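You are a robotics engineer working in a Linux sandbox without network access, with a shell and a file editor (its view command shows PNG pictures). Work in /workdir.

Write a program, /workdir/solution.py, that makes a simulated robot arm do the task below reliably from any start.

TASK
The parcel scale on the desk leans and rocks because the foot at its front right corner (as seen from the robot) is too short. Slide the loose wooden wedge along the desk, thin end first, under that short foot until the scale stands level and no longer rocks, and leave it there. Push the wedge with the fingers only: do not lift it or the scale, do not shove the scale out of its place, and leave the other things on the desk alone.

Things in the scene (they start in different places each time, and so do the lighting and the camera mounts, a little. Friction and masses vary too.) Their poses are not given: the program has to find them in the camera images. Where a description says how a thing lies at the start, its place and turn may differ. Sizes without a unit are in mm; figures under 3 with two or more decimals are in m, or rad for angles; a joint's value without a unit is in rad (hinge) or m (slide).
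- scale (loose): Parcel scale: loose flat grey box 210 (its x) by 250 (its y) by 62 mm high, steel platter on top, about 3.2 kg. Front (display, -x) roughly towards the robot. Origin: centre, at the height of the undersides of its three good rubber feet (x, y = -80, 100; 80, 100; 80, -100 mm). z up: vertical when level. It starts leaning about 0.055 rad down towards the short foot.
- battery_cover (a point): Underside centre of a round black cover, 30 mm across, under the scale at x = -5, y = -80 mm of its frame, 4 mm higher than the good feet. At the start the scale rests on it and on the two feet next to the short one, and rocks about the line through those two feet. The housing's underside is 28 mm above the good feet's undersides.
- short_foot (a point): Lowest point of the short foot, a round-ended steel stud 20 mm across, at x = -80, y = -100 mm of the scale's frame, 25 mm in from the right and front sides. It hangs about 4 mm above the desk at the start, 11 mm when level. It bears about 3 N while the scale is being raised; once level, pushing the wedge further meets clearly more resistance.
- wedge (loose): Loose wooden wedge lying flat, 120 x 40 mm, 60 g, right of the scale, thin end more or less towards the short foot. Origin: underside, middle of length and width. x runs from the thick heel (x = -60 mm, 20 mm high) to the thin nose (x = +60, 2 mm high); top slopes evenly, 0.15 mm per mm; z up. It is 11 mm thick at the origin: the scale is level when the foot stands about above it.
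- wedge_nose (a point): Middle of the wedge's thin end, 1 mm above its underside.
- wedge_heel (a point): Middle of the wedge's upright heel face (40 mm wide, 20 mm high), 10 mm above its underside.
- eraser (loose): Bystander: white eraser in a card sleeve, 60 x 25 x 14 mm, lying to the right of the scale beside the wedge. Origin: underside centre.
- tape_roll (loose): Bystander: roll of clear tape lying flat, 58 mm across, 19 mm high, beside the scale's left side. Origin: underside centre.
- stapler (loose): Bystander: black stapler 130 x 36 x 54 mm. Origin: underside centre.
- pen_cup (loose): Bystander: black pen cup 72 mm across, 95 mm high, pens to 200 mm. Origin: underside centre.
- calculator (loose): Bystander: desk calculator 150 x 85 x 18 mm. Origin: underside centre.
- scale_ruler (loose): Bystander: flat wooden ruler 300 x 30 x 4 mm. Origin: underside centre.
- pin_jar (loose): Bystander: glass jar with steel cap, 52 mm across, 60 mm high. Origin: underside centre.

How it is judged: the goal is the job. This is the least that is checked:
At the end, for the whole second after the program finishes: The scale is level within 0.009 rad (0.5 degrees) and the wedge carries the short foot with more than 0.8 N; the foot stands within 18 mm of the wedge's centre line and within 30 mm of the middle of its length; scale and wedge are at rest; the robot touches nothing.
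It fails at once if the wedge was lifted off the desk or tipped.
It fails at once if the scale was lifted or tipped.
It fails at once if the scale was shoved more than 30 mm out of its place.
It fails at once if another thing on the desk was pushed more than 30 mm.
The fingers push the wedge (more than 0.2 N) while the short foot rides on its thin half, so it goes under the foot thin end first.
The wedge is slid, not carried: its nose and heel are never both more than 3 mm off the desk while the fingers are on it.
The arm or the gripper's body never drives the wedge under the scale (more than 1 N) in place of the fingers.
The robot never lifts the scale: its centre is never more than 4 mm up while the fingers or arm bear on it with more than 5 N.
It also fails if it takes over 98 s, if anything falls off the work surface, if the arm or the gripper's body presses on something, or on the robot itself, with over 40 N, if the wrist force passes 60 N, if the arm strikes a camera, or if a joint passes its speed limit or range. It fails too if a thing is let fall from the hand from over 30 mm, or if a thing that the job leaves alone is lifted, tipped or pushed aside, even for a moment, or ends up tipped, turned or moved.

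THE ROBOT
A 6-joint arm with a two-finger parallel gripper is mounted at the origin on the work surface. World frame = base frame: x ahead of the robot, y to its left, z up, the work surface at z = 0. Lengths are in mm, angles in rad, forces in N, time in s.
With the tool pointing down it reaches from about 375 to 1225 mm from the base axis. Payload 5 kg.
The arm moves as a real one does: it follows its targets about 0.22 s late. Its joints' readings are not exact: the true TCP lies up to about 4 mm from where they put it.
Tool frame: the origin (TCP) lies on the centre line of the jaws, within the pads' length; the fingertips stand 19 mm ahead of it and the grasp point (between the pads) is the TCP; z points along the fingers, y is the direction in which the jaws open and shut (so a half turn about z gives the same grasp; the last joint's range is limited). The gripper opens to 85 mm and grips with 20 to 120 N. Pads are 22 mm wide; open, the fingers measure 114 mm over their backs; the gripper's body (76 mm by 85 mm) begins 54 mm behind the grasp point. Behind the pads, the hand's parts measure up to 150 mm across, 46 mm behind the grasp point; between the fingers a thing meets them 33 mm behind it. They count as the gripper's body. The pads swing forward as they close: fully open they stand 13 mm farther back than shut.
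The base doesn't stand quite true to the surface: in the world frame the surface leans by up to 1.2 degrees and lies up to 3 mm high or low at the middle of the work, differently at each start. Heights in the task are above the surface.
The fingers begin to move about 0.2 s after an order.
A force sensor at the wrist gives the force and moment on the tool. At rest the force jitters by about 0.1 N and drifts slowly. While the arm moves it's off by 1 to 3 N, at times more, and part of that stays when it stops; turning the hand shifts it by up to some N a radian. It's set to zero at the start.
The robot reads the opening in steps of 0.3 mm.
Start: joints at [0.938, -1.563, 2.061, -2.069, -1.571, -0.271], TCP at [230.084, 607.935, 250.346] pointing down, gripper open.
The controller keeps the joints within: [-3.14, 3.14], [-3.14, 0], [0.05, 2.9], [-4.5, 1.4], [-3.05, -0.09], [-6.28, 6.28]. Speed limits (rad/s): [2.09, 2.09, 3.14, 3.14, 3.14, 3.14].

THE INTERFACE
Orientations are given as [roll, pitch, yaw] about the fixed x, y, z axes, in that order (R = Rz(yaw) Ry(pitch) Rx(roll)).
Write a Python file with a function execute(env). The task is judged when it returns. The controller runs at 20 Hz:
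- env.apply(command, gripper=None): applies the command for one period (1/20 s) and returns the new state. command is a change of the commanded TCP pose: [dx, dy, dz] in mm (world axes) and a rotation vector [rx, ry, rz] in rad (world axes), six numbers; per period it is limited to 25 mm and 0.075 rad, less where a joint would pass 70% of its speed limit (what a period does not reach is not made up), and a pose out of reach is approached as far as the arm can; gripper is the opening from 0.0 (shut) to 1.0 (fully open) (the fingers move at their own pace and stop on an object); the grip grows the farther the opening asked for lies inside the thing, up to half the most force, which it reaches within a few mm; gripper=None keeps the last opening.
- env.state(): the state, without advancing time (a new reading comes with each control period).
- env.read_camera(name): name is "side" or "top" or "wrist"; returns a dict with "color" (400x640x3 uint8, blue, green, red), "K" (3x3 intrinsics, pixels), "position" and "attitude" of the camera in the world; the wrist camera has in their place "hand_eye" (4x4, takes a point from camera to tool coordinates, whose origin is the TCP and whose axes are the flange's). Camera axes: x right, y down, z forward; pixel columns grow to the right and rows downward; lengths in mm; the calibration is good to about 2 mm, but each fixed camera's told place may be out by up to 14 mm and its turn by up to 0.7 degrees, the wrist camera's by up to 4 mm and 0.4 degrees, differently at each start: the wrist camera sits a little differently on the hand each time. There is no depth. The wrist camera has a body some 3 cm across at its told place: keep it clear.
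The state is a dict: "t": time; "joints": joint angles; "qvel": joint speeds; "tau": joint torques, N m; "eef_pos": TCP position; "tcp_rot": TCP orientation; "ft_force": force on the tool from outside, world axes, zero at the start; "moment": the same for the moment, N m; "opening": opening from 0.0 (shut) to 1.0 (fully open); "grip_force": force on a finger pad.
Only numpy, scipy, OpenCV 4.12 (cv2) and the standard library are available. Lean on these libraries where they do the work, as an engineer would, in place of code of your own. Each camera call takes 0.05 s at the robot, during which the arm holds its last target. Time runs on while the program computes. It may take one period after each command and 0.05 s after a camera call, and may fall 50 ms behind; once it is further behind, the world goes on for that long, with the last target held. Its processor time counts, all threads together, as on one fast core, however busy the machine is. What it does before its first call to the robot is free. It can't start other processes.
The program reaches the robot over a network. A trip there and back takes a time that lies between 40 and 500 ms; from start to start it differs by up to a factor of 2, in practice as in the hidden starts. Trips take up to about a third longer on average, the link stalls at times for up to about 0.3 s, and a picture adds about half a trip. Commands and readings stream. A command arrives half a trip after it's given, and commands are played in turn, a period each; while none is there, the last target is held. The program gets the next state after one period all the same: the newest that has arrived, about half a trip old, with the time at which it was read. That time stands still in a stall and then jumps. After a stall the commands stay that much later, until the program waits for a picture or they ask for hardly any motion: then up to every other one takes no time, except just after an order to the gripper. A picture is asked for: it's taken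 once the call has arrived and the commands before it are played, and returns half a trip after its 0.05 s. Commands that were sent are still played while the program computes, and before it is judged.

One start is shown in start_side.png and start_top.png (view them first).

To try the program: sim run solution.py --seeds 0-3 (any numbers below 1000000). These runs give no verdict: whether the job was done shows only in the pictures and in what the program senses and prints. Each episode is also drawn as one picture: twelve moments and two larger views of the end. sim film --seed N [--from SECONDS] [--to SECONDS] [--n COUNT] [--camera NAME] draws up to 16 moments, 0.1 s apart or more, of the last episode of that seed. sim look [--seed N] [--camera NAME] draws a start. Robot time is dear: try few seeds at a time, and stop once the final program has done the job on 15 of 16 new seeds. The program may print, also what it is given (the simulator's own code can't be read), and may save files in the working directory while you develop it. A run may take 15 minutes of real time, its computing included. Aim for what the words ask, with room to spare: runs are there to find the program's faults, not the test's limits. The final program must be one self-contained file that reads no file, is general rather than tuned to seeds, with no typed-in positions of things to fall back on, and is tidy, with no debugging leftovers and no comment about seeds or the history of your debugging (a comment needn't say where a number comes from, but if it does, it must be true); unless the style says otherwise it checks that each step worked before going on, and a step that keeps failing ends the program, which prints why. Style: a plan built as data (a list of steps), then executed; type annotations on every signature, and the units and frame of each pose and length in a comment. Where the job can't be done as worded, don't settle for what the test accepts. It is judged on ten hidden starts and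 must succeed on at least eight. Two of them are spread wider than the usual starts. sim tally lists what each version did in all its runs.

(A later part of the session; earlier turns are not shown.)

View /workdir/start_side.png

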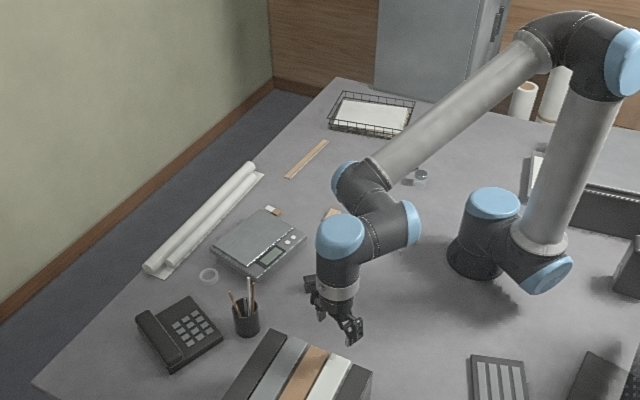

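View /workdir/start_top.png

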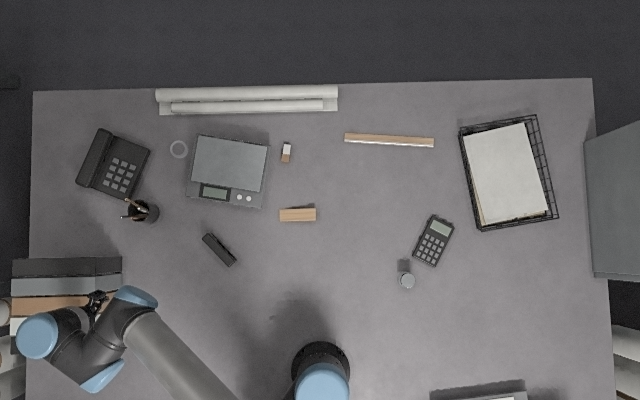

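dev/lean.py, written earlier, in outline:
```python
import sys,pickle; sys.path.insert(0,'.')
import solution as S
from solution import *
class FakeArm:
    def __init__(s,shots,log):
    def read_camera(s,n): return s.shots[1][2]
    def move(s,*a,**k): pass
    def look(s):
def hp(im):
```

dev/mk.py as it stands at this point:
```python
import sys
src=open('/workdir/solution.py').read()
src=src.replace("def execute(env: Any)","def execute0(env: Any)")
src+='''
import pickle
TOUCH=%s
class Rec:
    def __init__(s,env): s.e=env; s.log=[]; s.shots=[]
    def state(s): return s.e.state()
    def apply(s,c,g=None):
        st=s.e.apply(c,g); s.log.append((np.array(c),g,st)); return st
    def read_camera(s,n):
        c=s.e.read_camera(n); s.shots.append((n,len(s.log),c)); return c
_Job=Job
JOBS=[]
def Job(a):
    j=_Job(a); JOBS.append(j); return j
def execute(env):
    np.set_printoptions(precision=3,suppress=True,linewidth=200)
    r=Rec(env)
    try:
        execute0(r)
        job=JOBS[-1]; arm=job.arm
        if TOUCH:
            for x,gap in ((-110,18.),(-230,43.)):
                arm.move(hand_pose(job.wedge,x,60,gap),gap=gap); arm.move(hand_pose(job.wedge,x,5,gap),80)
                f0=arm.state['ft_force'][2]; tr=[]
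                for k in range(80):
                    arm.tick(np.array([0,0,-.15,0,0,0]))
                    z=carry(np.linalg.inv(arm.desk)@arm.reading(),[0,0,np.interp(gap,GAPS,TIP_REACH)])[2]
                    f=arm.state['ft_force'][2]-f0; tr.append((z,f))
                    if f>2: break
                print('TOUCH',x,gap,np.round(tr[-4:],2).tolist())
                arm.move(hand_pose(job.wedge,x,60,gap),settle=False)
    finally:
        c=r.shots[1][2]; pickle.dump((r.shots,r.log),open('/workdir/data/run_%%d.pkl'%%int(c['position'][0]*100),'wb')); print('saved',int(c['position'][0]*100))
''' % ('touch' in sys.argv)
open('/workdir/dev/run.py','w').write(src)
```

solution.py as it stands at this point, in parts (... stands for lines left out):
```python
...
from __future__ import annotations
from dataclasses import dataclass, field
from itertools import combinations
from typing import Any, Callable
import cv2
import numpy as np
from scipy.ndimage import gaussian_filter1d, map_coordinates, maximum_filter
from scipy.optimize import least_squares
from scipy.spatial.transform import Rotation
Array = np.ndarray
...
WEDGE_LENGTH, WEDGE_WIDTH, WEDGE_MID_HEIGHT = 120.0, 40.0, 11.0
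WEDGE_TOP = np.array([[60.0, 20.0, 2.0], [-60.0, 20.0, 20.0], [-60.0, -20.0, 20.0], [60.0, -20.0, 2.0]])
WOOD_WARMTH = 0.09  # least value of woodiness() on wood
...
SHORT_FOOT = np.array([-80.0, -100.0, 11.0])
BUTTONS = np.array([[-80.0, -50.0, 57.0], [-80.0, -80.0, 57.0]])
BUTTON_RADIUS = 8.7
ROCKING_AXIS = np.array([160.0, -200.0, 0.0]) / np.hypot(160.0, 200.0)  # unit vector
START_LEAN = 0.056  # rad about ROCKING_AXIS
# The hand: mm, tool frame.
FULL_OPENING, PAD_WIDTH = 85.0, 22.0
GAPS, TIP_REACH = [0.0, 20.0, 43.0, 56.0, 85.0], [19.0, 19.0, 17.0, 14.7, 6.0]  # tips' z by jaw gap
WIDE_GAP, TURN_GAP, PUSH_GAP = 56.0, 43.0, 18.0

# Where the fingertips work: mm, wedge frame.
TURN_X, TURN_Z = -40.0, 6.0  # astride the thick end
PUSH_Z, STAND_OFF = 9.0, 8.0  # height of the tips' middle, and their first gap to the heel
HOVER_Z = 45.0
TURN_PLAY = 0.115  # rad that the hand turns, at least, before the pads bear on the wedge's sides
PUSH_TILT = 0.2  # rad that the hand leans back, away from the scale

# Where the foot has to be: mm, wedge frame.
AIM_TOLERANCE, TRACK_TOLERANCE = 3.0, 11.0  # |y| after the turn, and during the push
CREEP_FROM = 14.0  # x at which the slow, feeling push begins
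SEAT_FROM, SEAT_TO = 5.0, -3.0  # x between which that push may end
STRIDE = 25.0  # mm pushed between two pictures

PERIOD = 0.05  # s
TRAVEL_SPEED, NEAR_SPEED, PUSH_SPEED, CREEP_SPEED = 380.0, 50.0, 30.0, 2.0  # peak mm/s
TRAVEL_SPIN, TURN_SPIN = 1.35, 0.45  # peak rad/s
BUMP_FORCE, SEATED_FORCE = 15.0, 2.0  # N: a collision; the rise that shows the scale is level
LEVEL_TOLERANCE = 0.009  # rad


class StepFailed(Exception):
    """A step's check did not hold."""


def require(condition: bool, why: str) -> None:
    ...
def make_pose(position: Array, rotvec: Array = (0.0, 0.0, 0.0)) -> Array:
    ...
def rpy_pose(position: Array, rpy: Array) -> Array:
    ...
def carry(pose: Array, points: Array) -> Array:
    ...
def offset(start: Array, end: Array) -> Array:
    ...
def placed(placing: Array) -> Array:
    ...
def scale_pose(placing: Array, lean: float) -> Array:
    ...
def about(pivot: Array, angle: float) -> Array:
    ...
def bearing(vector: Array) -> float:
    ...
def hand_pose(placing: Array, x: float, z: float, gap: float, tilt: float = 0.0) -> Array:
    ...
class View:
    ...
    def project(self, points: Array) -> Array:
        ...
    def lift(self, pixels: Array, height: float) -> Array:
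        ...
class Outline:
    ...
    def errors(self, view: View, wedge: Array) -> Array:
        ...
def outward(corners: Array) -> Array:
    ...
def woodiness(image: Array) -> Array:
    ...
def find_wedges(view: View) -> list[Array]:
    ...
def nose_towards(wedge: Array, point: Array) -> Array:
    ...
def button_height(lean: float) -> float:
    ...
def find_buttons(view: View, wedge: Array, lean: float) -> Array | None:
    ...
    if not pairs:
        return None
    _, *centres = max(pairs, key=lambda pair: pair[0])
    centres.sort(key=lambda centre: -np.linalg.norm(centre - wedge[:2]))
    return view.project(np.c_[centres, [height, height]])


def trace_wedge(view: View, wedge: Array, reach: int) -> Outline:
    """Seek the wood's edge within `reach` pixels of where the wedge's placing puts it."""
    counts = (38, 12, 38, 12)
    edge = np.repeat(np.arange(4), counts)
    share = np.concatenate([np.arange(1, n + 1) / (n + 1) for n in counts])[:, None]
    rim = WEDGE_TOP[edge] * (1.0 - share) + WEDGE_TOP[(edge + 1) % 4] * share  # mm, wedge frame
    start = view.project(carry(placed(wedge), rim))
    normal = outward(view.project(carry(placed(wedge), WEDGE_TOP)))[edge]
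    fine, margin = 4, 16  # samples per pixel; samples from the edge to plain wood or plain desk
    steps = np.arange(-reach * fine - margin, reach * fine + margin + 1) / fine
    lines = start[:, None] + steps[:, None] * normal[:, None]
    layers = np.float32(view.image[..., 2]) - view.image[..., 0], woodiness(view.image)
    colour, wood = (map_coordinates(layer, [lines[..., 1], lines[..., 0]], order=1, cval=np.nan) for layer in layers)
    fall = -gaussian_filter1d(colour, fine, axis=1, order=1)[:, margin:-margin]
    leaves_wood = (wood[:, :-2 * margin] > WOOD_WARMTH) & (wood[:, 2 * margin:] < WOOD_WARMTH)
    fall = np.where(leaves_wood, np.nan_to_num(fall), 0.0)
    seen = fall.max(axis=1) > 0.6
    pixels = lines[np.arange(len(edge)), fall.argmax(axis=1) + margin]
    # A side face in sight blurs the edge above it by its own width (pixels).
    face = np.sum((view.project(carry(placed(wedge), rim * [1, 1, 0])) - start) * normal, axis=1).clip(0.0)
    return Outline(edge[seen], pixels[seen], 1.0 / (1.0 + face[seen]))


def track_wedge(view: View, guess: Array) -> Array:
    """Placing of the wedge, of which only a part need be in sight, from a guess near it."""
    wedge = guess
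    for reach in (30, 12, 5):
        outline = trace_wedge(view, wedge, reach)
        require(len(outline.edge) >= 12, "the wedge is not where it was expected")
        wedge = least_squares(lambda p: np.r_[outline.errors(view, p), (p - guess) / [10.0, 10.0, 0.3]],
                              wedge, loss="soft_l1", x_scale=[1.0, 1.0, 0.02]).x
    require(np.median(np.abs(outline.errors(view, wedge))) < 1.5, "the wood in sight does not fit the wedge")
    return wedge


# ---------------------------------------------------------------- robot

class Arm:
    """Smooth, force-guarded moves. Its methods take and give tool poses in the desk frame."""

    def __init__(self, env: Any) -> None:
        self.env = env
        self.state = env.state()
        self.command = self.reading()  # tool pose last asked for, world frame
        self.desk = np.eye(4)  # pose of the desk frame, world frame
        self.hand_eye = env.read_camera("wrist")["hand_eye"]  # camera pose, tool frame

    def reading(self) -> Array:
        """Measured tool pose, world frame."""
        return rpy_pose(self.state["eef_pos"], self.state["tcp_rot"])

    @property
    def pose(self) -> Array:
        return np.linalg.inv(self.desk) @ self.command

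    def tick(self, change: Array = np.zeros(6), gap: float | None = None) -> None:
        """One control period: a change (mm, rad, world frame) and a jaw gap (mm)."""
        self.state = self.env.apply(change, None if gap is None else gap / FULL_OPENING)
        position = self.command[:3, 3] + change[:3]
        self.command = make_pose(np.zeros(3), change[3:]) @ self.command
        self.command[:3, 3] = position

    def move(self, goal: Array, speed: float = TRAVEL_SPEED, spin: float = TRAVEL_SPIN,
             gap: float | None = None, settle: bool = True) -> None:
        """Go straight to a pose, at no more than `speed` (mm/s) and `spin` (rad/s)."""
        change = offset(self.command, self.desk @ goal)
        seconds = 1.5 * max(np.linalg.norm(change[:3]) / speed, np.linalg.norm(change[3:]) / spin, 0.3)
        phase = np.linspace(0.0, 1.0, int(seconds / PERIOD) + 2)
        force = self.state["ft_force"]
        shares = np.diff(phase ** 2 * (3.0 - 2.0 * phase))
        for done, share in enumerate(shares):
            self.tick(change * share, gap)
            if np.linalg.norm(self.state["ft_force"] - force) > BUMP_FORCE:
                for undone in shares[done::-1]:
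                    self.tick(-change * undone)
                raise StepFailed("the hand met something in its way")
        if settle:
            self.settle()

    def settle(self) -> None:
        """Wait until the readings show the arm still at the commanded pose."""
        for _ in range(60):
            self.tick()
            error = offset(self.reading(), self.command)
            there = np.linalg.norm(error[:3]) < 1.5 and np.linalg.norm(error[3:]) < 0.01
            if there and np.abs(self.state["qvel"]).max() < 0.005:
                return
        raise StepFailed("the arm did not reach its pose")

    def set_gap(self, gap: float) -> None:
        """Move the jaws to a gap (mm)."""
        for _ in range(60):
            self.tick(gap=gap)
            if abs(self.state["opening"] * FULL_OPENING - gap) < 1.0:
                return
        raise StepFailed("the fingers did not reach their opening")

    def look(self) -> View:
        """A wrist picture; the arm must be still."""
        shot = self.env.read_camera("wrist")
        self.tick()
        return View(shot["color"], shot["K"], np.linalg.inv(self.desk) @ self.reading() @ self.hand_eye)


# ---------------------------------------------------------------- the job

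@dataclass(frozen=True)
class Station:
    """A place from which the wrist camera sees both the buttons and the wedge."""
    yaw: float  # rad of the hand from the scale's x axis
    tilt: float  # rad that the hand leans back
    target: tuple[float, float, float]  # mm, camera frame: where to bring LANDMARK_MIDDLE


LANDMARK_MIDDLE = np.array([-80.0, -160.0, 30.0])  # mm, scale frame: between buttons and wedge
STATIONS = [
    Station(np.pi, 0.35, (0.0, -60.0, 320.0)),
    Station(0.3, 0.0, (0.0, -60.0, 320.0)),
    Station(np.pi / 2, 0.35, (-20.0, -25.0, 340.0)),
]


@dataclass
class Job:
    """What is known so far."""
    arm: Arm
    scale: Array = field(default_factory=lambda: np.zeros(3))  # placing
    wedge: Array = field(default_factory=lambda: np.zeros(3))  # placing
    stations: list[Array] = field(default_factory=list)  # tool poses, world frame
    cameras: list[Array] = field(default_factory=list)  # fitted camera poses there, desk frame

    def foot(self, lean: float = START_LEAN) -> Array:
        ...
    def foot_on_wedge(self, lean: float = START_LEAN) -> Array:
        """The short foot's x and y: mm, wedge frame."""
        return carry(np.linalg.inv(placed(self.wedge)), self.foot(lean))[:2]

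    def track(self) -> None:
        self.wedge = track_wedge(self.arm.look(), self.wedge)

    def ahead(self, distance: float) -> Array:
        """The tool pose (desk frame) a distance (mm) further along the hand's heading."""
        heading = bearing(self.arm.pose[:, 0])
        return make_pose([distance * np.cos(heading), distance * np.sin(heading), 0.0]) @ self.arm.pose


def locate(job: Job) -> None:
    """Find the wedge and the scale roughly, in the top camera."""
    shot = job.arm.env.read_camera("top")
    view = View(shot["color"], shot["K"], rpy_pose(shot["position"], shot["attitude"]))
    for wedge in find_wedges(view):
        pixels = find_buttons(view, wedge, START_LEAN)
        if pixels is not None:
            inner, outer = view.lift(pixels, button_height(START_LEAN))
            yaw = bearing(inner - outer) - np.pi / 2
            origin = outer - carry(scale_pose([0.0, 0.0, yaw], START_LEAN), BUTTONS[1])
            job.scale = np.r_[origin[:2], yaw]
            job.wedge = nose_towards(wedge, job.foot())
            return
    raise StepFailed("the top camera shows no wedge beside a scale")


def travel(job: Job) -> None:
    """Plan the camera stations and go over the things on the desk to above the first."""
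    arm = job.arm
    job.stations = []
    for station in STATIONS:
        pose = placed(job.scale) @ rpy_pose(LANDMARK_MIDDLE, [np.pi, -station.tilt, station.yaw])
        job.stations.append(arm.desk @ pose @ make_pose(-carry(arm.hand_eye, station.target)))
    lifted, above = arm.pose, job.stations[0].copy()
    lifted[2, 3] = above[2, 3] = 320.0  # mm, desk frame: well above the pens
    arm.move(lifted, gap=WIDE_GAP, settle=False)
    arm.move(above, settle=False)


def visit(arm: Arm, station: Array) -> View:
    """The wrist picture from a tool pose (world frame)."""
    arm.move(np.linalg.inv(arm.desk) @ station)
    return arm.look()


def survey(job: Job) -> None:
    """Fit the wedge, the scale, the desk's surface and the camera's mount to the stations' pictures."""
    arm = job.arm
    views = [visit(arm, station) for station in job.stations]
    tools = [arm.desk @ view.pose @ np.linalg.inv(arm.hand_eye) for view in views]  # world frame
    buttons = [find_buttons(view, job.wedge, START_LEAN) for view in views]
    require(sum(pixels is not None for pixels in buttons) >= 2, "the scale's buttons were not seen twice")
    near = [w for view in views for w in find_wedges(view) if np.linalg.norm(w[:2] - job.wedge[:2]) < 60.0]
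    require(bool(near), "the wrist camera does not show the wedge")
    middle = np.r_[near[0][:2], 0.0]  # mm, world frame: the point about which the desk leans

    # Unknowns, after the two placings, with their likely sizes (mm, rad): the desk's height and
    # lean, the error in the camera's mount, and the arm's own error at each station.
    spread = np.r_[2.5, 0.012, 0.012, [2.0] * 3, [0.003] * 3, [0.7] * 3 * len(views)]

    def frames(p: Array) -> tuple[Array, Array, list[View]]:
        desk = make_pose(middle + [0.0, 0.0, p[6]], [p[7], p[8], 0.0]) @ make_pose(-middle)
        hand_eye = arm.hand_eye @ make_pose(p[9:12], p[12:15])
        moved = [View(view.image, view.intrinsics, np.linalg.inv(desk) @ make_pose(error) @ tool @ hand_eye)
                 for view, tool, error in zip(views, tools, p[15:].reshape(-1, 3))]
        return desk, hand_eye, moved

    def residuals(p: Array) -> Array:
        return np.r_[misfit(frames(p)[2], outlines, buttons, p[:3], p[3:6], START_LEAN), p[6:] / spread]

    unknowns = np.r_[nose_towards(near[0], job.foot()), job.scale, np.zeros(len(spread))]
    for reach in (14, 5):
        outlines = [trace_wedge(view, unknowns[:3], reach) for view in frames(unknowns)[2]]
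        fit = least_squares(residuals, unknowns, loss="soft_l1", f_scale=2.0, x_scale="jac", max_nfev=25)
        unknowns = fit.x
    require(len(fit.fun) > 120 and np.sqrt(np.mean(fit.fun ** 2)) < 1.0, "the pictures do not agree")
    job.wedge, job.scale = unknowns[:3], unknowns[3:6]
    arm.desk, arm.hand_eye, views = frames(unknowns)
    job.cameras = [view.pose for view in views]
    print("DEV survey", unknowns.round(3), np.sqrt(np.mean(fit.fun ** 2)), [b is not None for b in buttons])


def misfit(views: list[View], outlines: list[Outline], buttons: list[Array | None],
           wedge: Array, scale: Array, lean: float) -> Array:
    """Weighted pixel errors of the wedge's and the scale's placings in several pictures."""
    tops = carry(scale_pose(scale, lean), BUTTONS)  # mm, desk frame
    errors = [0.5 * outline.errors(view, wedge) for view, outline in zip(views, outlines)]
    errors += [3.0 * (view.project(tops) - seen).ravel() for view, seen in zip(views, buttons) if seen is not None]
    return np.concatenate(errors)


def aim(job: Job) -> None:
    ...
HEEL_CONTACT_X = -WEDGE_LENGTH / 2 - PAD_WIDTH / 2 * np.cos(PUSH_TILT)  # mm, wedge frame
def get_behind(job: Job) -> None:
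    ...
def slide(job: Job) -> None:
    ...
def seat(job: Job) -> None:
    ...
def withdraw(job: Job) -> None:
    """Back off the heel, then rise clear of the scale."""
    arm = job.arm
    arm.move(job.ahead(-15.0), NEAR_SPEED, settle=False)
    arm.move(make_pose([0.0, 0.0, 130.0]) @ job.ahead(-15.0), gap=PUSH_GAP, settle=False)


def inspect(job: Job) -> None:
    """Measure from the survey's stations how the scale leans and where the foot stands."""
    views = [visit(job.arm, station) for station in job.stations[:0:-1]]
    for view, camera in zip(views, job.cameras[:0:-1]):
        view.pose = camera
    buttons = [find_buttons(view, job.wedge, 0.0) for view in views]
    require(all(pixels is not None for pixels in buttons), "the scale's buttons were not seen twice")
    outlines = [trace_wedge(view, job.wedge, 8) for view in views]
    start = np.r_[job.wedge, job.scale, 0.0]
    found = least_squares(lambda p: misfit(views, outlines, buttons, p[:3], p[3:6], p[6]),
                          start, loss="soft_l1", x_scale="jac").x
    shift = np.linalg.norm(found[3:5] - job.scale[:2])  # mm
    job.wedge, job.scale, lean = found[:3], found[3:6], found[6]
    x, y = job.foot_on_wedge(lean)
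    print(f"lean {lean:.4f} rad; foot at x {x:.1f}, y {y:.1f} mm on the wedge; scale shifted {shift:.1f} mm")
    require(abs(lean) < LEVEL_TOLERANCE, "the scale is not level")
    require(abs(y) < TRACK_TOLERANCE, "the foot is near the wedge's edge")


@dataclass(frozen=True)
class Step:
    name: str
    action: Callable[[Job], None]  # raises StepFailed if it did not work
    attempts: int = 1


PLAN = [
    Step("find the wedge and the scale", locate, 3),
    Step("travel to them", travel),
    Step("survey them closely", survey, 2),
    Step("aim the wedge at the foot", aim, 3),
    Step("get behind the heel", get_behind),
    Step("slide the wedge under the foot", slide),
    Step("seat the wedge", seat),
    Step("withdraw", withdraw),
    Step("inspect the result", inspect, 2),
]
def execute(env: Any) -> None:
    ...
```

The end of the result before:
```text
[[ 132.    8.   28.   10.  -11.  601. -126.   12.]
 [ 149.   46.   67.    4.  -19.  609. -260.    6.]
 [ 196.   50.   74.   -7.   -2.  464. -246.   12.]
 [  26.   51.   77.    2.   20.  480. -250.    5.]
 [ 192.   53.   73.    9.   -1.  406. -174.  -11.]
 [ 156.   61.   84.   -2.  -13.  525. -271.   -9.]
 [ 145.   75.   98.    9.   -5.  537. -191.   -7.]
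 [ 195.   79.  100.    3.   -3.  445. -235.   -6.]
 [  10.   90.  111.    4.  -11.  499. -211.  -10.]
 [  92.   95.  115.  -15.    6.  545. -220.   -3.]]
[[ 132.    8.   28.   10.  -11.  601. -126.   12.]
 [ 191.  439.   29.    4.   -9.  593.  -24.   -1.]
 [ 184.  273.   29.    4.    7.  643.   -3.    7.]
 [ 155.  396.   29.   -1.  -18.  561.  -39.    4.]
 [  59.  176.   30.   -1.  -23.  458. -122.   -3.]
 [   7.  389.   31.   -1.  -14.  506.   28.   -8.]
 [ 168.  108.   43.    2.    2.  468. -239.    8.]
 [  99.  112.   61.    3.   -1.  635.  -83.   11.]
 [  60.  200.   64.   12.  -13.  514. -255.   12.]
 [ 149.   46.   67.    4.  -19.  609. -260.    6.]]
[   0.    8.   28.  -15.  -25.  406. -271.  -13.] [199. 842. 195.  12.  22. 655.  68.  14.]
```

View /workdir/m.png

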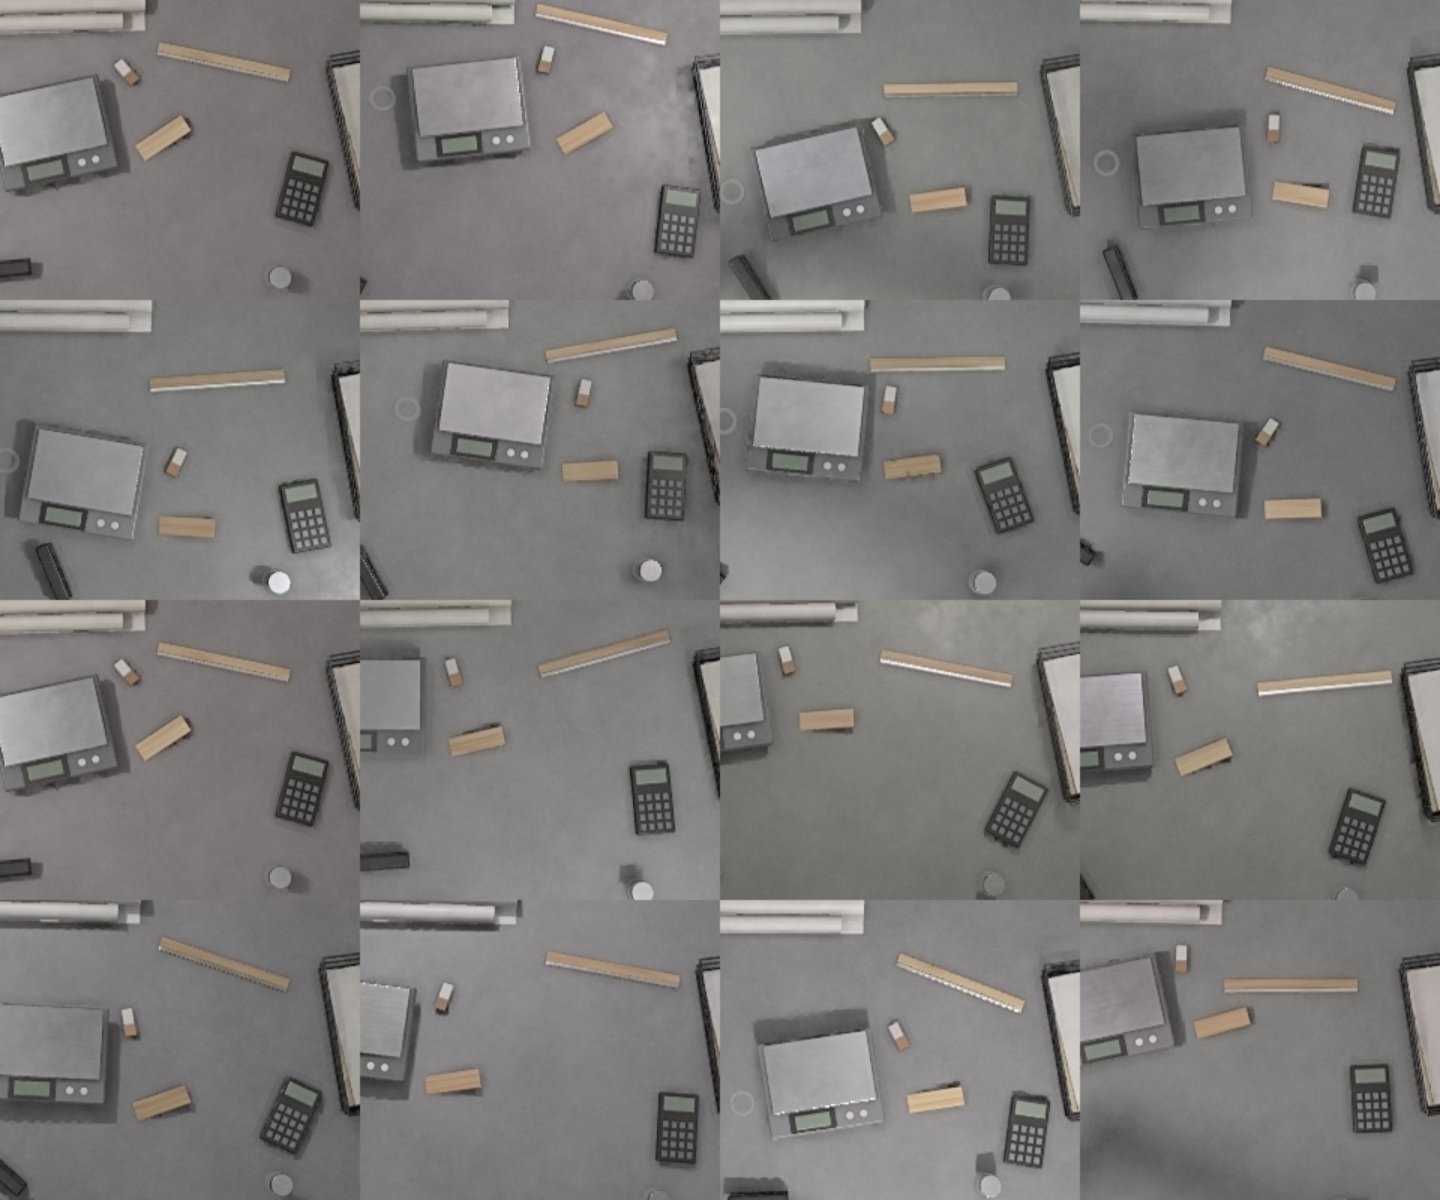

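```bash
cd /workdir; cat > dev/lean2.py <<'E'
import sys; sys.path.insert(0,'dev')
from lean import *
def grey(im): return cv2.GaussianBlur(im.astype(np.float32).mean(2),(0,0),.7)
def delta(job,pairs,draw=None):
    S0=scale_pose(job.scale,START_LEAN); obs=[]
    segs=[]
    def rect(x0,x1,y0,y1,z):
        c=np.array([[x0,y0,z],[x1,y0,z],[x1,y1,z],[x0,y1,z]],float)
        for i in range(4):
            L=np.linalg.norm(c[i]-c[i-3])
            for t in np.arange(4,L-3,3)/L: segs.append((c[i]*(1-t)+c[i-3]*t,(c[i-3]-c[i])/L))
    rect(-53.5,96,-113,113,62); rect(-94,-66,-6,66,55)
    for b in BUTTONS:
        for t in np.arange(0,6.28,.3): segs.append((b+8.7*np.array([np.cos(t),np.sin(t),0]),np.array([-np.sin(t),np.cos(t),0])))
    P=np.array([s[0] for s in segs]); D=np.array([s[1] for s in segs]); S1=scale_pose(job.scale,0.003)
    for (a,b,cam) in pairs:
        v=View(b['color'],b['K'],cam)
        m=np.full((400,640),255,np.uint8); m[235:,100:]=0; m[:6]=m[-6:]=0;m[:,:6]=m[:,-6:]=0
        box=np.array([[x,y,z] for x in(-135,135) for y in(-165,150) for z in(0,70)]); cv2.fillConvexPoly(m,cv2.convexHull(np.int32(v.project(carry(placed(job.scale),box)))),0)
        box=np.array([[x,y,0] for x in(-90,90) for y in(-50,50)]); cv2.fillConvexPoly(m,cv2.convexHull(np.int32(v.project(carry(placed(job.wedge),box)))),0)
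        cc,W=cv2.findTransformECC(hp(a['color']),hp(b['color']),np.eye(2,3,dtype=np.float32),cv2.MOTION_AFFINE,(3,80,1e-6),m,1)
        B=cv2.warpAffine(grey(b['color']),W,(640,400),flags=cv2.INTER_CUBIC|cv2.WARP_INVERSE_MAP); A=grey(a['color'])
        p0=v.project(carry(S0,P)); p1=v.project(carry(S1,P)); d=v.project(carry(S0,P+D))-p0; n=np.c_[-d[:,1],d[:,0]]/np.linalg.norm(d,axis=1,keepdims=True)
        s=np.arange(-6,6.01,.05)
        def prof(I,p): L=p[:,None]+s[:,None]*n[:,None]; return gaussian_filter1d(map_coordinates(I,[L[...,1],L[...,0]],order=3,mode='nearest'),8,axis=1,order=1)
        ga,gb=prof(A,p0),prof(B,p1); w=abs(s)<3
        ia=(abs(ga)*w).argmax(1); sg=np.sign(ga[np.arange(len(P)),ia]); ib=(gb*sg[:,None]*(abs(s[None]-s[ia][:,None])<2)).argmax(1)
        ok=(abs(ga).max(1)>.25)&(p0[:,1]>12)&(p0[:,1]<240)&(p0[:,0]>12)&(p0[:,0]<628)&(p1[:,1]>10)
        obs.append((v,P[ok],n[ok],((p1*n).sum(1)+s[ib]-s[ia])[ok]))
    def res(p):
        T=placed(job.scale)@make_pose(p[:3],p[3:])
        return np.concatenate([(v.project(carry(T,Q))*n).sum(1)-t for v,Q,n,t in obs])
    r=least_squares(res,np.zeros(6),loss='cauchy',f_scale=.15,x_scale='jac')
    return r.x,np.median(abs(r.fun)),len(r.fun)
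if __name__=='__main__':
  for f in sys.argv[1:]:
    shots,log,job=load(f)
    pairs=[]
    for k in range(3):
        p=log[shots[2+k][1]][2]['eef_pos']
        later=[c for n,i,c in shots[5:] if n=='wrist' and np.linalg.norm(log[min(i,len(log)-1)][2]['eef_pos']-p)<1]
        if later: pairs.append((shots[2+k][2],later[-1],job.cameras[k]))
    x,e,n=delta(job,pairs); print(f,'views',len(pairs),'shift',x[:3],'tilt mrad',x[3:5]*1e3,'|%.1f|'%(1e3*np.hypot(*x[3:5])),'about axis %.1f'%(x[3:]@ROCKING_AXIS*1e3),round(e,2),n)
E
python3 dev/lean2.py 41661 39396 40484 | grep views
```

```text
41661 views 2 shift [ 0.219  0.368 -0.349] tilt mrad [ 5.176 -6.07 ] |8.0| about axis 8.0 0.11 294
39396 views 2 shift [-0.191  0.052 -0.614] tilt mrad [2.412 1.38 ] |2.8| about axis 0.4 0.11 289
40484 views 2 shift [ 0.366  0.851 -0.276] tilt mrad [14.382 -9.526] |17.3| about axis 16.4 0.12 334
```

```bash
cd /workdir; python3 - <<'E'
t=open('solution.py').read()
def rep(a,b):
    global t
    assert t.count(a)==1,a
    t=t.replace(a,b)
rep("15.0, 2.0","15.0, 3.0")
rep("PUSH_Z, STAND_OFF = 9.0, 8.0","PUSH_Z, STAND_OFF = 9.0, 5.0")
rep("LEVEL_TOLERANCE = 0.009  # rad\n","")
rep("STRIDE = 25.0","LEVEL_TOLERANCE = 6.0  # |x| at the end; 1 mm of it leans the scale by 0.0012 rad\nSTRIDE = 25.0")
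rep("""    Station(np.pi / 2, 0.35, (-20.0, -25.0, 340.0)),
]""","""    Station(np.pi / 2, 0.35, (40.0, -25.0, 340.0)),
]
OVER_THE_HEEL = Station(np.pi / 2, 0.35, (0.0, 25.0, 290.0))""")
rep("STATIONS = [","SURVEY_STATIONS = [")
rep("""    stations: list[Array] = field(default_factory=list)  # tool poses, world frame
    cameras: list[Array] = field(default_factory=list)  # fitted camera poses there, desk frame
""","")
rep('''    def ahead(''','''    def pose_at(self, station: Station) -> Array:
        """The station's tool pose, desk frame."""
        facing = placed(self.scale) @ rpy_pose(LANDMARK_MIDDLE, [np.pi, -station.tilt, station.yaw])
        return facing @ make_pose(-carry(self.arm.hand_eye, station.target))

    def look_from(self, station: Station) -> View:
        self.arm.move(self.pose_at(station))
        return self.arm.look()

    def ahead(''')
rep('''            inner, outer = view.lift(pixels, button_height(START_LEAN))
            yaw = bearing(inner - outer) - np.pi / 2
            origin = outer - carry(scale_pose([0.0, 0.0, yaw], START_LEAN), BUTTONS[1])
            job.scale = np.r_[origin[:2], yaw]
''','''            job.scale = place_scale(view, pixels, START_LEAN)
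''')
rep('''def trace_wedge(''','''def place_scale(view: View, buttons: Array, lean: float) -> Array:
    """Placing of the scale from its buttons' pixels."""
    inner, outer = view.lift(buttons, button_height(lean))  # mm, desk frame
    yaw = bearing(inner - outer) - np.pi / 2
    origin = outer - carry(scale_pose([0.0, 0.0, yaw], lean), BUTTONS[1])
    return np.r_[origin[:2], yaw]


def trace_wedge(''')
a=t.index("def travel("); b=t.index("def survey(")
t=t[:a]+'''def travel(job: Job) -> None:
    """Go over the things on the desk to above the first station."""
    lifted, above = job.arm.pose, job.pose_at(SURVEY_STATIONS[0])
    lifted[2, 3] = above[2, 3] = TRAVEL_Z
    job.arm.move(lifted, gap=WIDE_GAP, settle=False)
    job.arm.move(above, settle=False)


'''+t[b:]
rep("PERIOD = 0.05","TRAVEL_Z = 320.0  # mm, desk frame: well above the pens\nPERIOD = 0.05")
rep("[visit(arm, station) for station in job.stations]","[job.look_from(station) for station in SURVEY_STATIONS]")
rep('''        return np.r_[misfit(frames(p)[2], outlines, buttons, p[:3], p[3:6], START_LEAN), p[6:] / spread]
''','''        tops = carry(scale_pose(p[3:6], START_LEAN), BUTTONS)  # mm, desk frame
        errors = [p[6:] / spread]
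        for view, outline, pixels in zip(frames(p)[2], outlines, buttons):
            errors.append(0.5 * outline.errors(view, p[:3]))
            if pixels is not None:
                errors.append(3.0 * (view.project(tops) - pixels).ravel())
        return np.concatenate(errors)
''')
rep('''    for reach in (14, 5):''','''    for reach, loss in ((14, "soft_l1"), (5, "cauchy"), (2, "linear")):''')
rep('''loss="soft_l1", f_scale=2.0, x_scale="jac"''','''loss=loss, x_scale="jac"''')
rep('''    arm.desk, arm.hand_eye, views = frames(unknowns)
    job.cameras = [view.pose for view in views]
''','''    arm.desk, arm.hand_eye, _ = frames(unknowns)
''')
a=t.index("def misfit("); b=t.index("def aim(")
t=t[:a]+t[b:]
a=t.index("def inspect("); b=t.index("@dataclass(frozen=True)\nclass Step:")
t=t[:a]+'''def inspect(job: Job) -> None:
    """Measure afresh, in one picture, where the foot stands on the wedge."""
    view = job.look_from(OVER_THE_HEEL)
    pixels = find_buttons(view, job.wedge, 0.0)
    require(pixels is not None, "the scale's buttons were not seen")
    job.scale, job.wedge = place_scale(view, pixels, 0.0), track_wedge(view, job.wedge)
    x, y = job.foot_on_wedge(0.0)
    print(f"The foot stands at x = {x:.1f}, y = {y:.1f} mm on the wedge.")
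    require(abs(x) < LEVEL_TOLERANCE, "the wedge does not hold the foot at the level height")
    require(abs(y) < TRACK_TOLERANCE, "the foot is near the wedge's edge")


'''+t[b:]
open('solution.py','w').write(t)

t=open('dev/mk.py').read()
a=t.index("        execute0(r)"); b=t.index("    finally")
t=t[:a]+'''        if TOUCH:
            D={}
            def obl(job):
                if 'pose' not in D:
                    D['pose']=placed(job.scale)@rpy_pose([0,0,50],[np.pi,-1.0,2.245])@make_pose(-carry(job.arm.hand_eye,(0,-70,380)))
                back=job.arm.pose
                job.arm.move(D['pose']); job.arm.settle(); v=job.arm.look(); D.setdefault('v',[]).append((v.image,v.intrinsics,v.pose,job.scale.copy()))
                if len(D['v'])==1: job.arm.move(back)
                else: pickle.dump(D['v'],open('/workdir/data/obl_%%d.pkl'%%int(r.shots[1][2]['position'][0]*100),'wb'))
            PLAN.insert(3,Step('obl',obl)); PLAN.append(Step('obl',obl))
        execute0(r)
'''+t[b:]
open('dev/mk.py','w').write(t)
E
python3 dev/mk.py touch; sim run dev/run.py --seeds 1,26 | grep -v "DEV slide [0-9]"
```

```text
seed 1: ran (45.76 s, 0.32 s of it while the program computed)
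  peaks (forces smoothed over 0.04 s; joint_speed as a share of its limit): {'wrist_N': 6.52, 'joint_speed': 0.54}
  printed:
    DEV find the wedge and the scale 0.0
    DEV travel to them 3.875
    DEV survey [ 628.531 -148.21     1.726  664.082  107.938    0.225    2.67    -0.009   -0.       2.281   -1.755    1.982    0.002    0.003    0.      -0.456   -0.152   -0.441   -0.174    0.215    0.001    0.629
       -0.064    0.23 ] 0.22372828501315242 [True, True, True]
    DEV survey them closely 12.15
    DEV obl 16.4917
    DEV aim the wedge at the foot 18.3083
    DEV get behind the heel 21.725
    DEV slide the wedge under the foot 32.2833
    DEV creep 14.258324158261686 [2.2 2.3 2.2 2.4 2.3 2.2 2.1 2.5 2.7 2.5 2.7 2.5 2.5 2.5 2.2 2.3 2.5 2.8 2.9 3.4 3.3 3.5 4.1 4.1 4.8 5.1 5.4 5.3]
    DEV seated [ 1.42  -2.086]
    DEV seat the wedge 39.5833
    DEV withdraw 40.6333
    The foot stands at x = 2.3, y = -1.8 mm on the wedge.
    DEV inspect the result 42.2167
    DEV obl 44.3167
    Done: the scale stands level on the wedge.
    saved 40484
seed 26: ran (51.52 s, 0.44 s of it while the program computed)
  peaks (forces smoothed over 0.04 s; joint_speed as a share of its limit): {'wrist_N': 5.3, 'joint_speed': 0.57}
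  printed:
    DEV find the wedge and the scale 0.0
    DEV travel to them 3.8667
    DEV survey [ 468.498 -243.756    1.422  507.753    0.316    0.112    2.682   -0.013   -0.002    0.657   -2.823    1.82     0.004    0.004   -0.      -0.597   -0.227   -0.851   -0.088    0.418    0.199    0.685
       -0.193    0.441] 0.2622971294885511 [True, True, True]
    DEV survey them closely 11.7917
    DEV obl 16.25
    DEV turn 22.1833 [135.213   3.957] 0.13829096182314937 43.09320843091334 0.13414522956338715 [ 0.278 -0.096 -0.371]
    DEV turn 23.2833 [135.257   0.008] 0.1384366242126116 43.09320843091334 0.1349338211724671 [ 0.192 -0.152  0.048]
    DEV aim the wedge at the foot 25.1
    DEV get behind the heel 28.3083
    DEV slide the wedge under the foot 38.5583
    DEV creep 14.039834264833189 [1.8 1.8 1.8 1.7 1.6 1.6 1.6 1.5 1.6 1.7 1.7 1.4 1.7 1.9 1.8 2.2 2.  2.2 2.4 2.5 2.9 3.1 3.6 3.7 3.7 4.1 4.4 4.6]
    DEV seated [ 0.991 -0.026]
    DEV seat the wedge 45.7
    DEV withdraw 46.6917
    The foot stands at x = 2.1, y = -0.7 mm on the wedge.
    DEV inspect the result 48.05
    DEV obl 50.15
    Done: the scale stands level on the wedge.
    saved 41661
seed 1 drawn, picture: /workdir/pics/film_9_1.png
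seed 26 drawn, picture: /workdir/pics/film_9_26.png
2 run
```

```bash
cd /workdir; cat > dev/obl.py <<'E'
import sys,pickle; sys.path.insert(0,'.')
from solution import *
np.set_printoptions(precision=2,suppress=True,linewidth=200)
def grey(im): return cv2.GaussianBlur(im.astype(np.float32).mean(2),(0,0),.7)
rows=[]
for f in sys.argv[1:]:
    (a,K,Ta,sc),(b,_,Tb,_)=pickle.load(open(f'data/obl_{f}.pkl','rb'))
    out=[]
    for im,T,lean in ((a,Ta,.056),(b,Tb,0.)):
        v=View(im,K,T); im=cv2.resize(im,None,fx=2,fy=2,interpolation=cv2.INTER_CUBIC)
        for P in ([[x,y,62] for x in(-53.5,96) for y in (-113,113)],BUTTONS,[[x,y,z] for x in(-105,105) for y in (-125,125) for z in (28,)]):
            for p in v.project(carry(scale_pose(sc,lean),P)): cv2.circle(im,np.int32((p*2+.5)*16),16,(0,0,255),-1,cv2.LINE_AA,4)
        out.append(im[:480,200:1100])
    rows.append(np.hstack(out))
cv2.imwrite('m.png',np.vstack(rows))
E
python3 dev/obl.py 40484 41661
```

View /workdir/m.png

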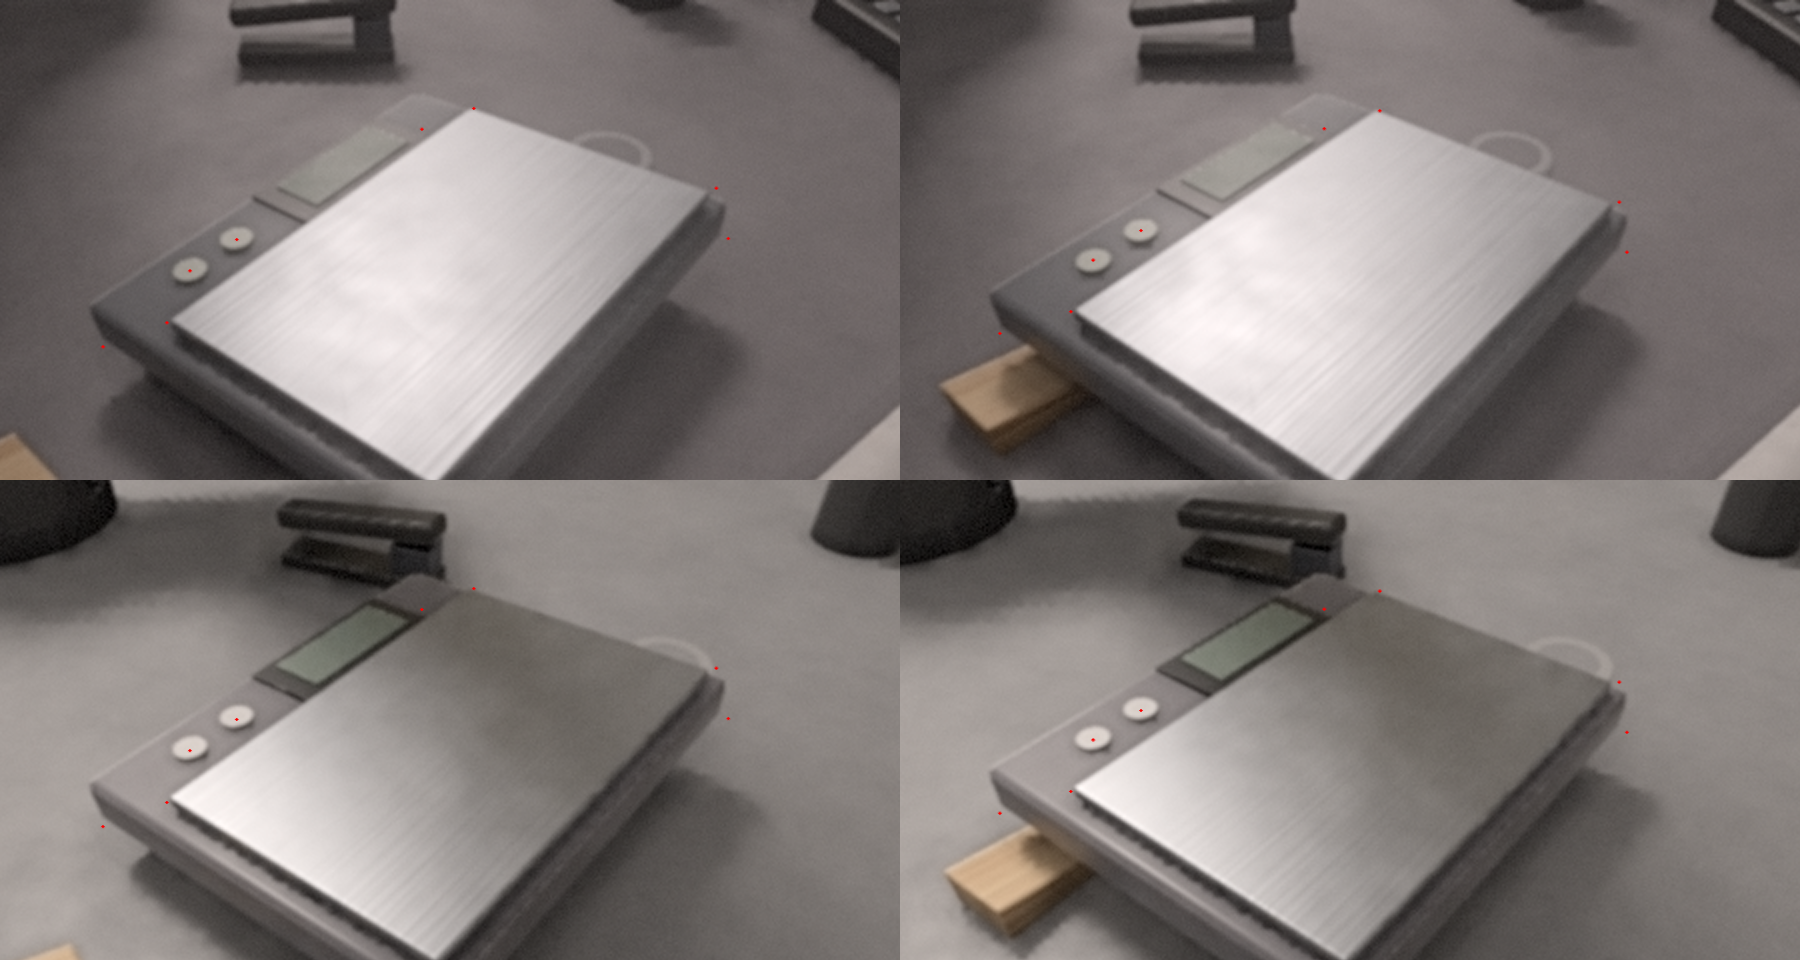

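```bash
cd /workdir; cat > dev/obl2.py <<'E'
import sys,pickle; sys.path.insert(0,'.')
from solution import *
np.set_printoptions(precision=4,suppress=True,linewidth=200)
def grey(im): return cv2.GaussianBlur(im.astype(np.float32).mean(2),(0,0),.7)
for f in sys.argv[1:]:
    (a,K,Ta,sc),(b,_,Tb,_)=pickle.load(open(f'data/obl_{f}.pkl','rb'))
    segs=[]; c=np.array([[-52,-111,62],[94,-111,62],[94,111,62],[-52,111,62.]])
    for i in range(4):
        L=np.linalg.norm(c[i]-c[i-3])
        for t in np.arange(8,L-8,2)/L: segs.append((c[i]*(1-t)+c[i-3]*t,(c[i-3]-c[i])/L))
    for q in BUTTONS:
        for t in np.arange(0,6.28,.2): segs.append((q+8.7*np.array([np.cos(t),np.sin(t),0]),np.array([-np.sin(t),np.cos(t),0])))
    P=np.array([s[0] for s in segs]); D=np.array([s[1] for s in segs]); va,vb=View(a,K,Ta),View(b,K,Tb)
    S0,S1=scale_pose(sc,.056),scale_pose(sc,.005)
    p0=va.project(carry(S0,P)); p1=vb.project(carry(S1,P)); d=va.project(carry(S0,P+D))-p0; n=np.c_[-d[:,1],d[:,0]]/np.linalg.norm(d,axis=1,keepdims=True)
    s=np.arange(-6,6.01,.05)
    def prof(I,p): L=p[:,None]+s[:,None]*n[:,None]; return gaussian_filter1d(map_coordinates(grey(I),[L[...,1],L[...,0]],order=3,mode='nearest'),8,axis=1,order=1)
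    ga,gb=prof(a,p0),prof(b,p1); ia=(abs(ga)*(abs(s)<3)).argmax(1); sg=np.sign(ga[np.arange(len(P)),ia]); ib=(gb*sg[:,None]*(abs(s[None]-s[ia][:,None])<2.5)).argmax(1)
    ok=(abs(ga).max(1)>.3)&(p0[:,1]<240); t=(p1*n).sum(1)+s[ib]-s[ia]
    for free in (0,1):
        r=least_squares(lambda p:((vb.project(carry(scale_pose(sc+free*np.r_[p[1:],0],p[0]),P))*n).sum(1)-t)[ok],[.005,0,0],loss='cauchy',f_scale=.2)
        print(f,'free slide' if free else 'no slide  ',r.x,np.median(abs(r.fun)).round(2),ok.sum())
E
python3 dev/obl2.py 40484 41661; cat solution.py | sed -n '375,520p'
```

```text
40484 no slide   [0.0061 0.     0.    ] 0.07 400
40484 free slide [0.0064 0.0715 0.0117] 0.07 400
41661 no slide   [0.0061 0.     0.    ] 0.1 394
41661 free slide [ 0.0056  0.0607 -0.0577] 0.09 394

    def look_from(self, station: Station) -> View:
        self.arm.move(self.pose_at(station))
        return self.arm.look()

    def ahead(self, distance: float) -> Array:
        """The tool pose (desk frame) a distance (mm) further along the hand's heading."""
        heading = bearing(self.arm.pose[:, 0])
        return make_pose([distance * np.cos(heading), distance * np.sin(heading), 0.0]) @ self.arm.pose


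def locate(job: Job) -> None:
    """Find the wedge and the scale roughly, in the top camera."""
    shot = job.arm.env.read_camera("top")
    view = View(shot["color"], shot["K"], rpy_pose(shot["position"], shot["attitude"]))
    for wedge in find_wedges(view):
        pixels = find_buttons(view, wedge, START_LEAN)
        if pixels is not None:
            job.scale = place_scale(view, pixels, START_LEAN)
            job.wedge = nose_towards(wedge, job.foot())
            return
    raise StepFailed("the top camera shows no wedge beside a scale")


def travel(job: Job) -> None:
    """Go over the things on the desk to above the first station."""
    lifted, above = job.arm.pose, job.pose_at(SURVEY_STATIONS[0])
    lifted[2, 3] = above[2, 3] = TRAVEL_Z
    job.arm.move(lifted, gap=WIDE_GAP, settle=False)
    job.arm.move(above, settle=False)


def survey(job: Job) -> None:
    """Fit the wedge, the scale, the desk's surface and the camera's mount to the stations' pictures."""
    arm = job.arm
    views = [job.look_from(station) for station in SURVEY_STATIONS]
    tools = [arm.desk @ view.pose @ np.linalg.inv(arm.hand_eye) for view in views]  # world frame
    buttons = [find_buttons(view, job.wedge, START_LEAN) for view in views]
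    require(sum(pixels is not None for pixels in buttons) >= 2, "the scale's buttons were not seen twice")
    near = [w for view in views for w in find_wedges(view) if np.linalg.norm(w[:2] - job.wedge[:2]) < 60.0]
    require(bool(near), "the wrist camera does not show the wedge")
    middle = np.r_[near[0][:2], 0.0]  # mm, world frame: the point about which the desk leans

    # Unknowns, after the two placings, with their likely sizes (mm, rad): the desk's height and
    # lean, the error in the camera's mount, and the arm's own error at each station.
    spread = np.r_[2.5, 0.012, 0.012, [2.0] * 3, [0.003] * 3, [0.7] * 3 * len(views)]

    def frames(p: Array) -> tuple[Array, Array, list[View]]:
        desk = make_pose(middle + [0.0, 0.0, p[6]], [p[7], p[8], 0.0]) @ make_pose(-middle)
        hand_eye = arm.hand_eye @ make_pose(p[9:12], p[12:15])
        moved = [View(view.image, view.intrinsics, np.linalg.inv(desk) @ make_pose(error) @ tool @ hand_eye)
                 for view, tool, error in zip(views, tools, p[15:].reshape(-1, 3))]
        return desk, hand_eye, moved

    def residuals(p: Array) -> Array:
        tops = carry(scale_pose(p[3:6], START_LEAN), BUTTONS)  # mm, desk frame
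        errors = [p[6:] / spread]
        for view, outline, pixels in zip(frames(p)[2], outlines, buttons):
            errors.append(0.5 * outline.errors(view, p[:3]))
            if pixels is not None:
                errors.append(3.0 * (view.project(tops) - pixels).ravel())
        return np.concatenate(errors)

    unknowns = np.r_[nose_towards(near[0], job.foot()), job.scale, np.zeros(len(spread))]
    for reach, loss in ((14, "soft_l1"), (5, "cauchy"), (2, "linear")):
        outlines = [trace_wedge(view, unknowns[:3], reach) for view in frames(unknowns)[2]]
        fit = least_squares(residuals, unknowns, loss=loss, x_scale="jac", max_nfev=25)
        unknowns = fit.x
    require(len(fit.fun) > 120 and np.sqrt(np.mean(fit.fun ** 2)) < 1.0, "the pictures do not agree")
    job.wedge, job.scale = unknowns[:3], unknowns[3:6]
    arm.desk, arm.hand_eye, _ = frames(unknowns)
    print("DEV survey", unknowns.round(3), np.sqrt(np.mean(fit.fun ** 2)), [b is not None for b in buttons])


def aim(job: Job) -> None:
    """Turn the wedge about its thick end until it points at the foot."""
    arm = job.arm
    arm.move(hand_pose(job.wedge, TURN_X, HOVER_Z, WIDE_GAP), gap=WIDE_GAP)
    job.track()
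    if abs(job.foot_on_wedge()[1]) < AIM_TOLERANCE:
        return
    arm.move(hand_pose(job.wedge, TURN_X, TURN_Z, TURN_GAP), NEAR_SPEED)
    try:
        arm.set_gap(TURN_GAP)
        pivot = carry(placed(job.wedge), [TURN_X, 0.0, 0.0])  # mm, desk frame
        for _ in range(5):
            aside = job.foot_on_wedge() - [TURN_X, 0.0]
            if abs(aside[1]) < AIM_TOLERANCE / 2:
                break
            turn, sense = bearing(aside), np.sign(aside[1])
            lead = sense * bearing((np.linalg.inv(placed(job.wedge)) @ arm.pose)[:, 0])  # rad, hand ahead of wedge
            slack = sense * max(TURN_PLAY - lead, 0.0)
            arm.move(about(pivot, turn + slack) @ arm.pose, spin=TURN_SPIN)
            job.wedge = np.r_[(about(pivot, turn) @ placed(job.wedge))[:2, 3], job.wedge[2] + turn]
            job.track()
            print("DEV turn", arm.state["t"], job.foot_on_wedge(), bearing(arm.pose[:, 0]) - job.wedge[2], arm.state["opening"] * 85, arm.state["grip_force"], arm.state["ft_force"])
    finally:
        arm.set_gap(WIDE_GAP)
        arm.move(make_pose([0.0, 0.0, HOVER_Z - TURN_Z]) @ arm.pose, 2 * NEAR_SPEED)
    job.track()
    miss = job.foot_on_wedge()[1]
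    require(abs(miss) < AIM_TOLERANCE, f"the wedge points {miss:.1f} mm past the foot")


HEEL_CONTACT_X = -WEDGE_LENGTH / 2 - PAD_WIDTH / 2 * np.cos(PUSH_TILT)  # mm, wedge frame


def get_behind(job: Job) -> None:
    """Lower the nearly shut fingers just behind the heel."""
    arm, x = job.arm, HEEL_CONTACT_X - STAND_OFF
    arm.move(hand_pose(job.wedge, x, HOVER_Z, PUSH_GAP, PUSH_TILT), gap=PUSH_GAP)
    arm.set_gap(PUSH_GAP)
    job.track()
    arm.move(hand_pose(job.wedge, x, PUSH_Z, PUSH_GAP, PUSH_TILT), NEAR_SPEED)
    job.track()
    miss = job.foot_on_wedge()[1]
    require(abs(miss) < 2 * AIM_TOLERANCE, f"the wedge points {miss:.1f} mm past the foot")


def slide(job: Job) -> None:
    """Push the wedge under the foot, a stride at a time, until the scale is almost level."""
    arm = job.arm
    for _ in range(12):
        x, y = job.foot_on_wedge()
        tips = carry(np.linalg.inv(placed(job.wedge)) @ arm.pose, [0.0, 0.0, TIP_REACH[0]])  # mm, wedge frame
        print("DEV slide", arm.state["t"], x, y, tips - [HEEL_CONTACT_X, 0, 0], bearing(arm.pose[:, 0]) - job.wedge[2], arm.state["ft_force"])
        require(abs(y) < TRACK_TOLERANCE, f"the wedge has strayed {y:.1f} mm from the foot")
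        require(tips[0] < HEEL_CONTACT_X + 7.0, "the fingers have slipped off the heel")
        if x < CREEP_FROM + 2.0:
            return
        stride = min(STRIDE, x - CREEP_FROM)
        arm.move(job.ahead(stride), PUSH_SPEED)
        pushed = np.clip(stride + tips[0] - HEEL_CONTACT_X, 0.0, stride)
        job.wedge[:2] = carry(placed(job.wedge), [pushed, 0.0, 0.0])[:2]
        job.track()
    raise StepFailed("the wedge does not advance")


def seat(job: Job) -> None:
    """Creep on until the resistance rises, as it does once the scale stands on all four feet."""
    arm = job.arm
    step = offset(arm.command, arm.desk @ job.ahead(CREEP_SPEED * PERIOD))  # world frame
    back = -step[:3] / np.linalg.norm(step[:3])
    foot_xs = np.arange(job.foot_on_wedge()[0], SEAT_TO, -CREEP_SPEED * PERIOD)  # mm, wedge frame
    forces = []
    for foot_x in foot_xs:
```

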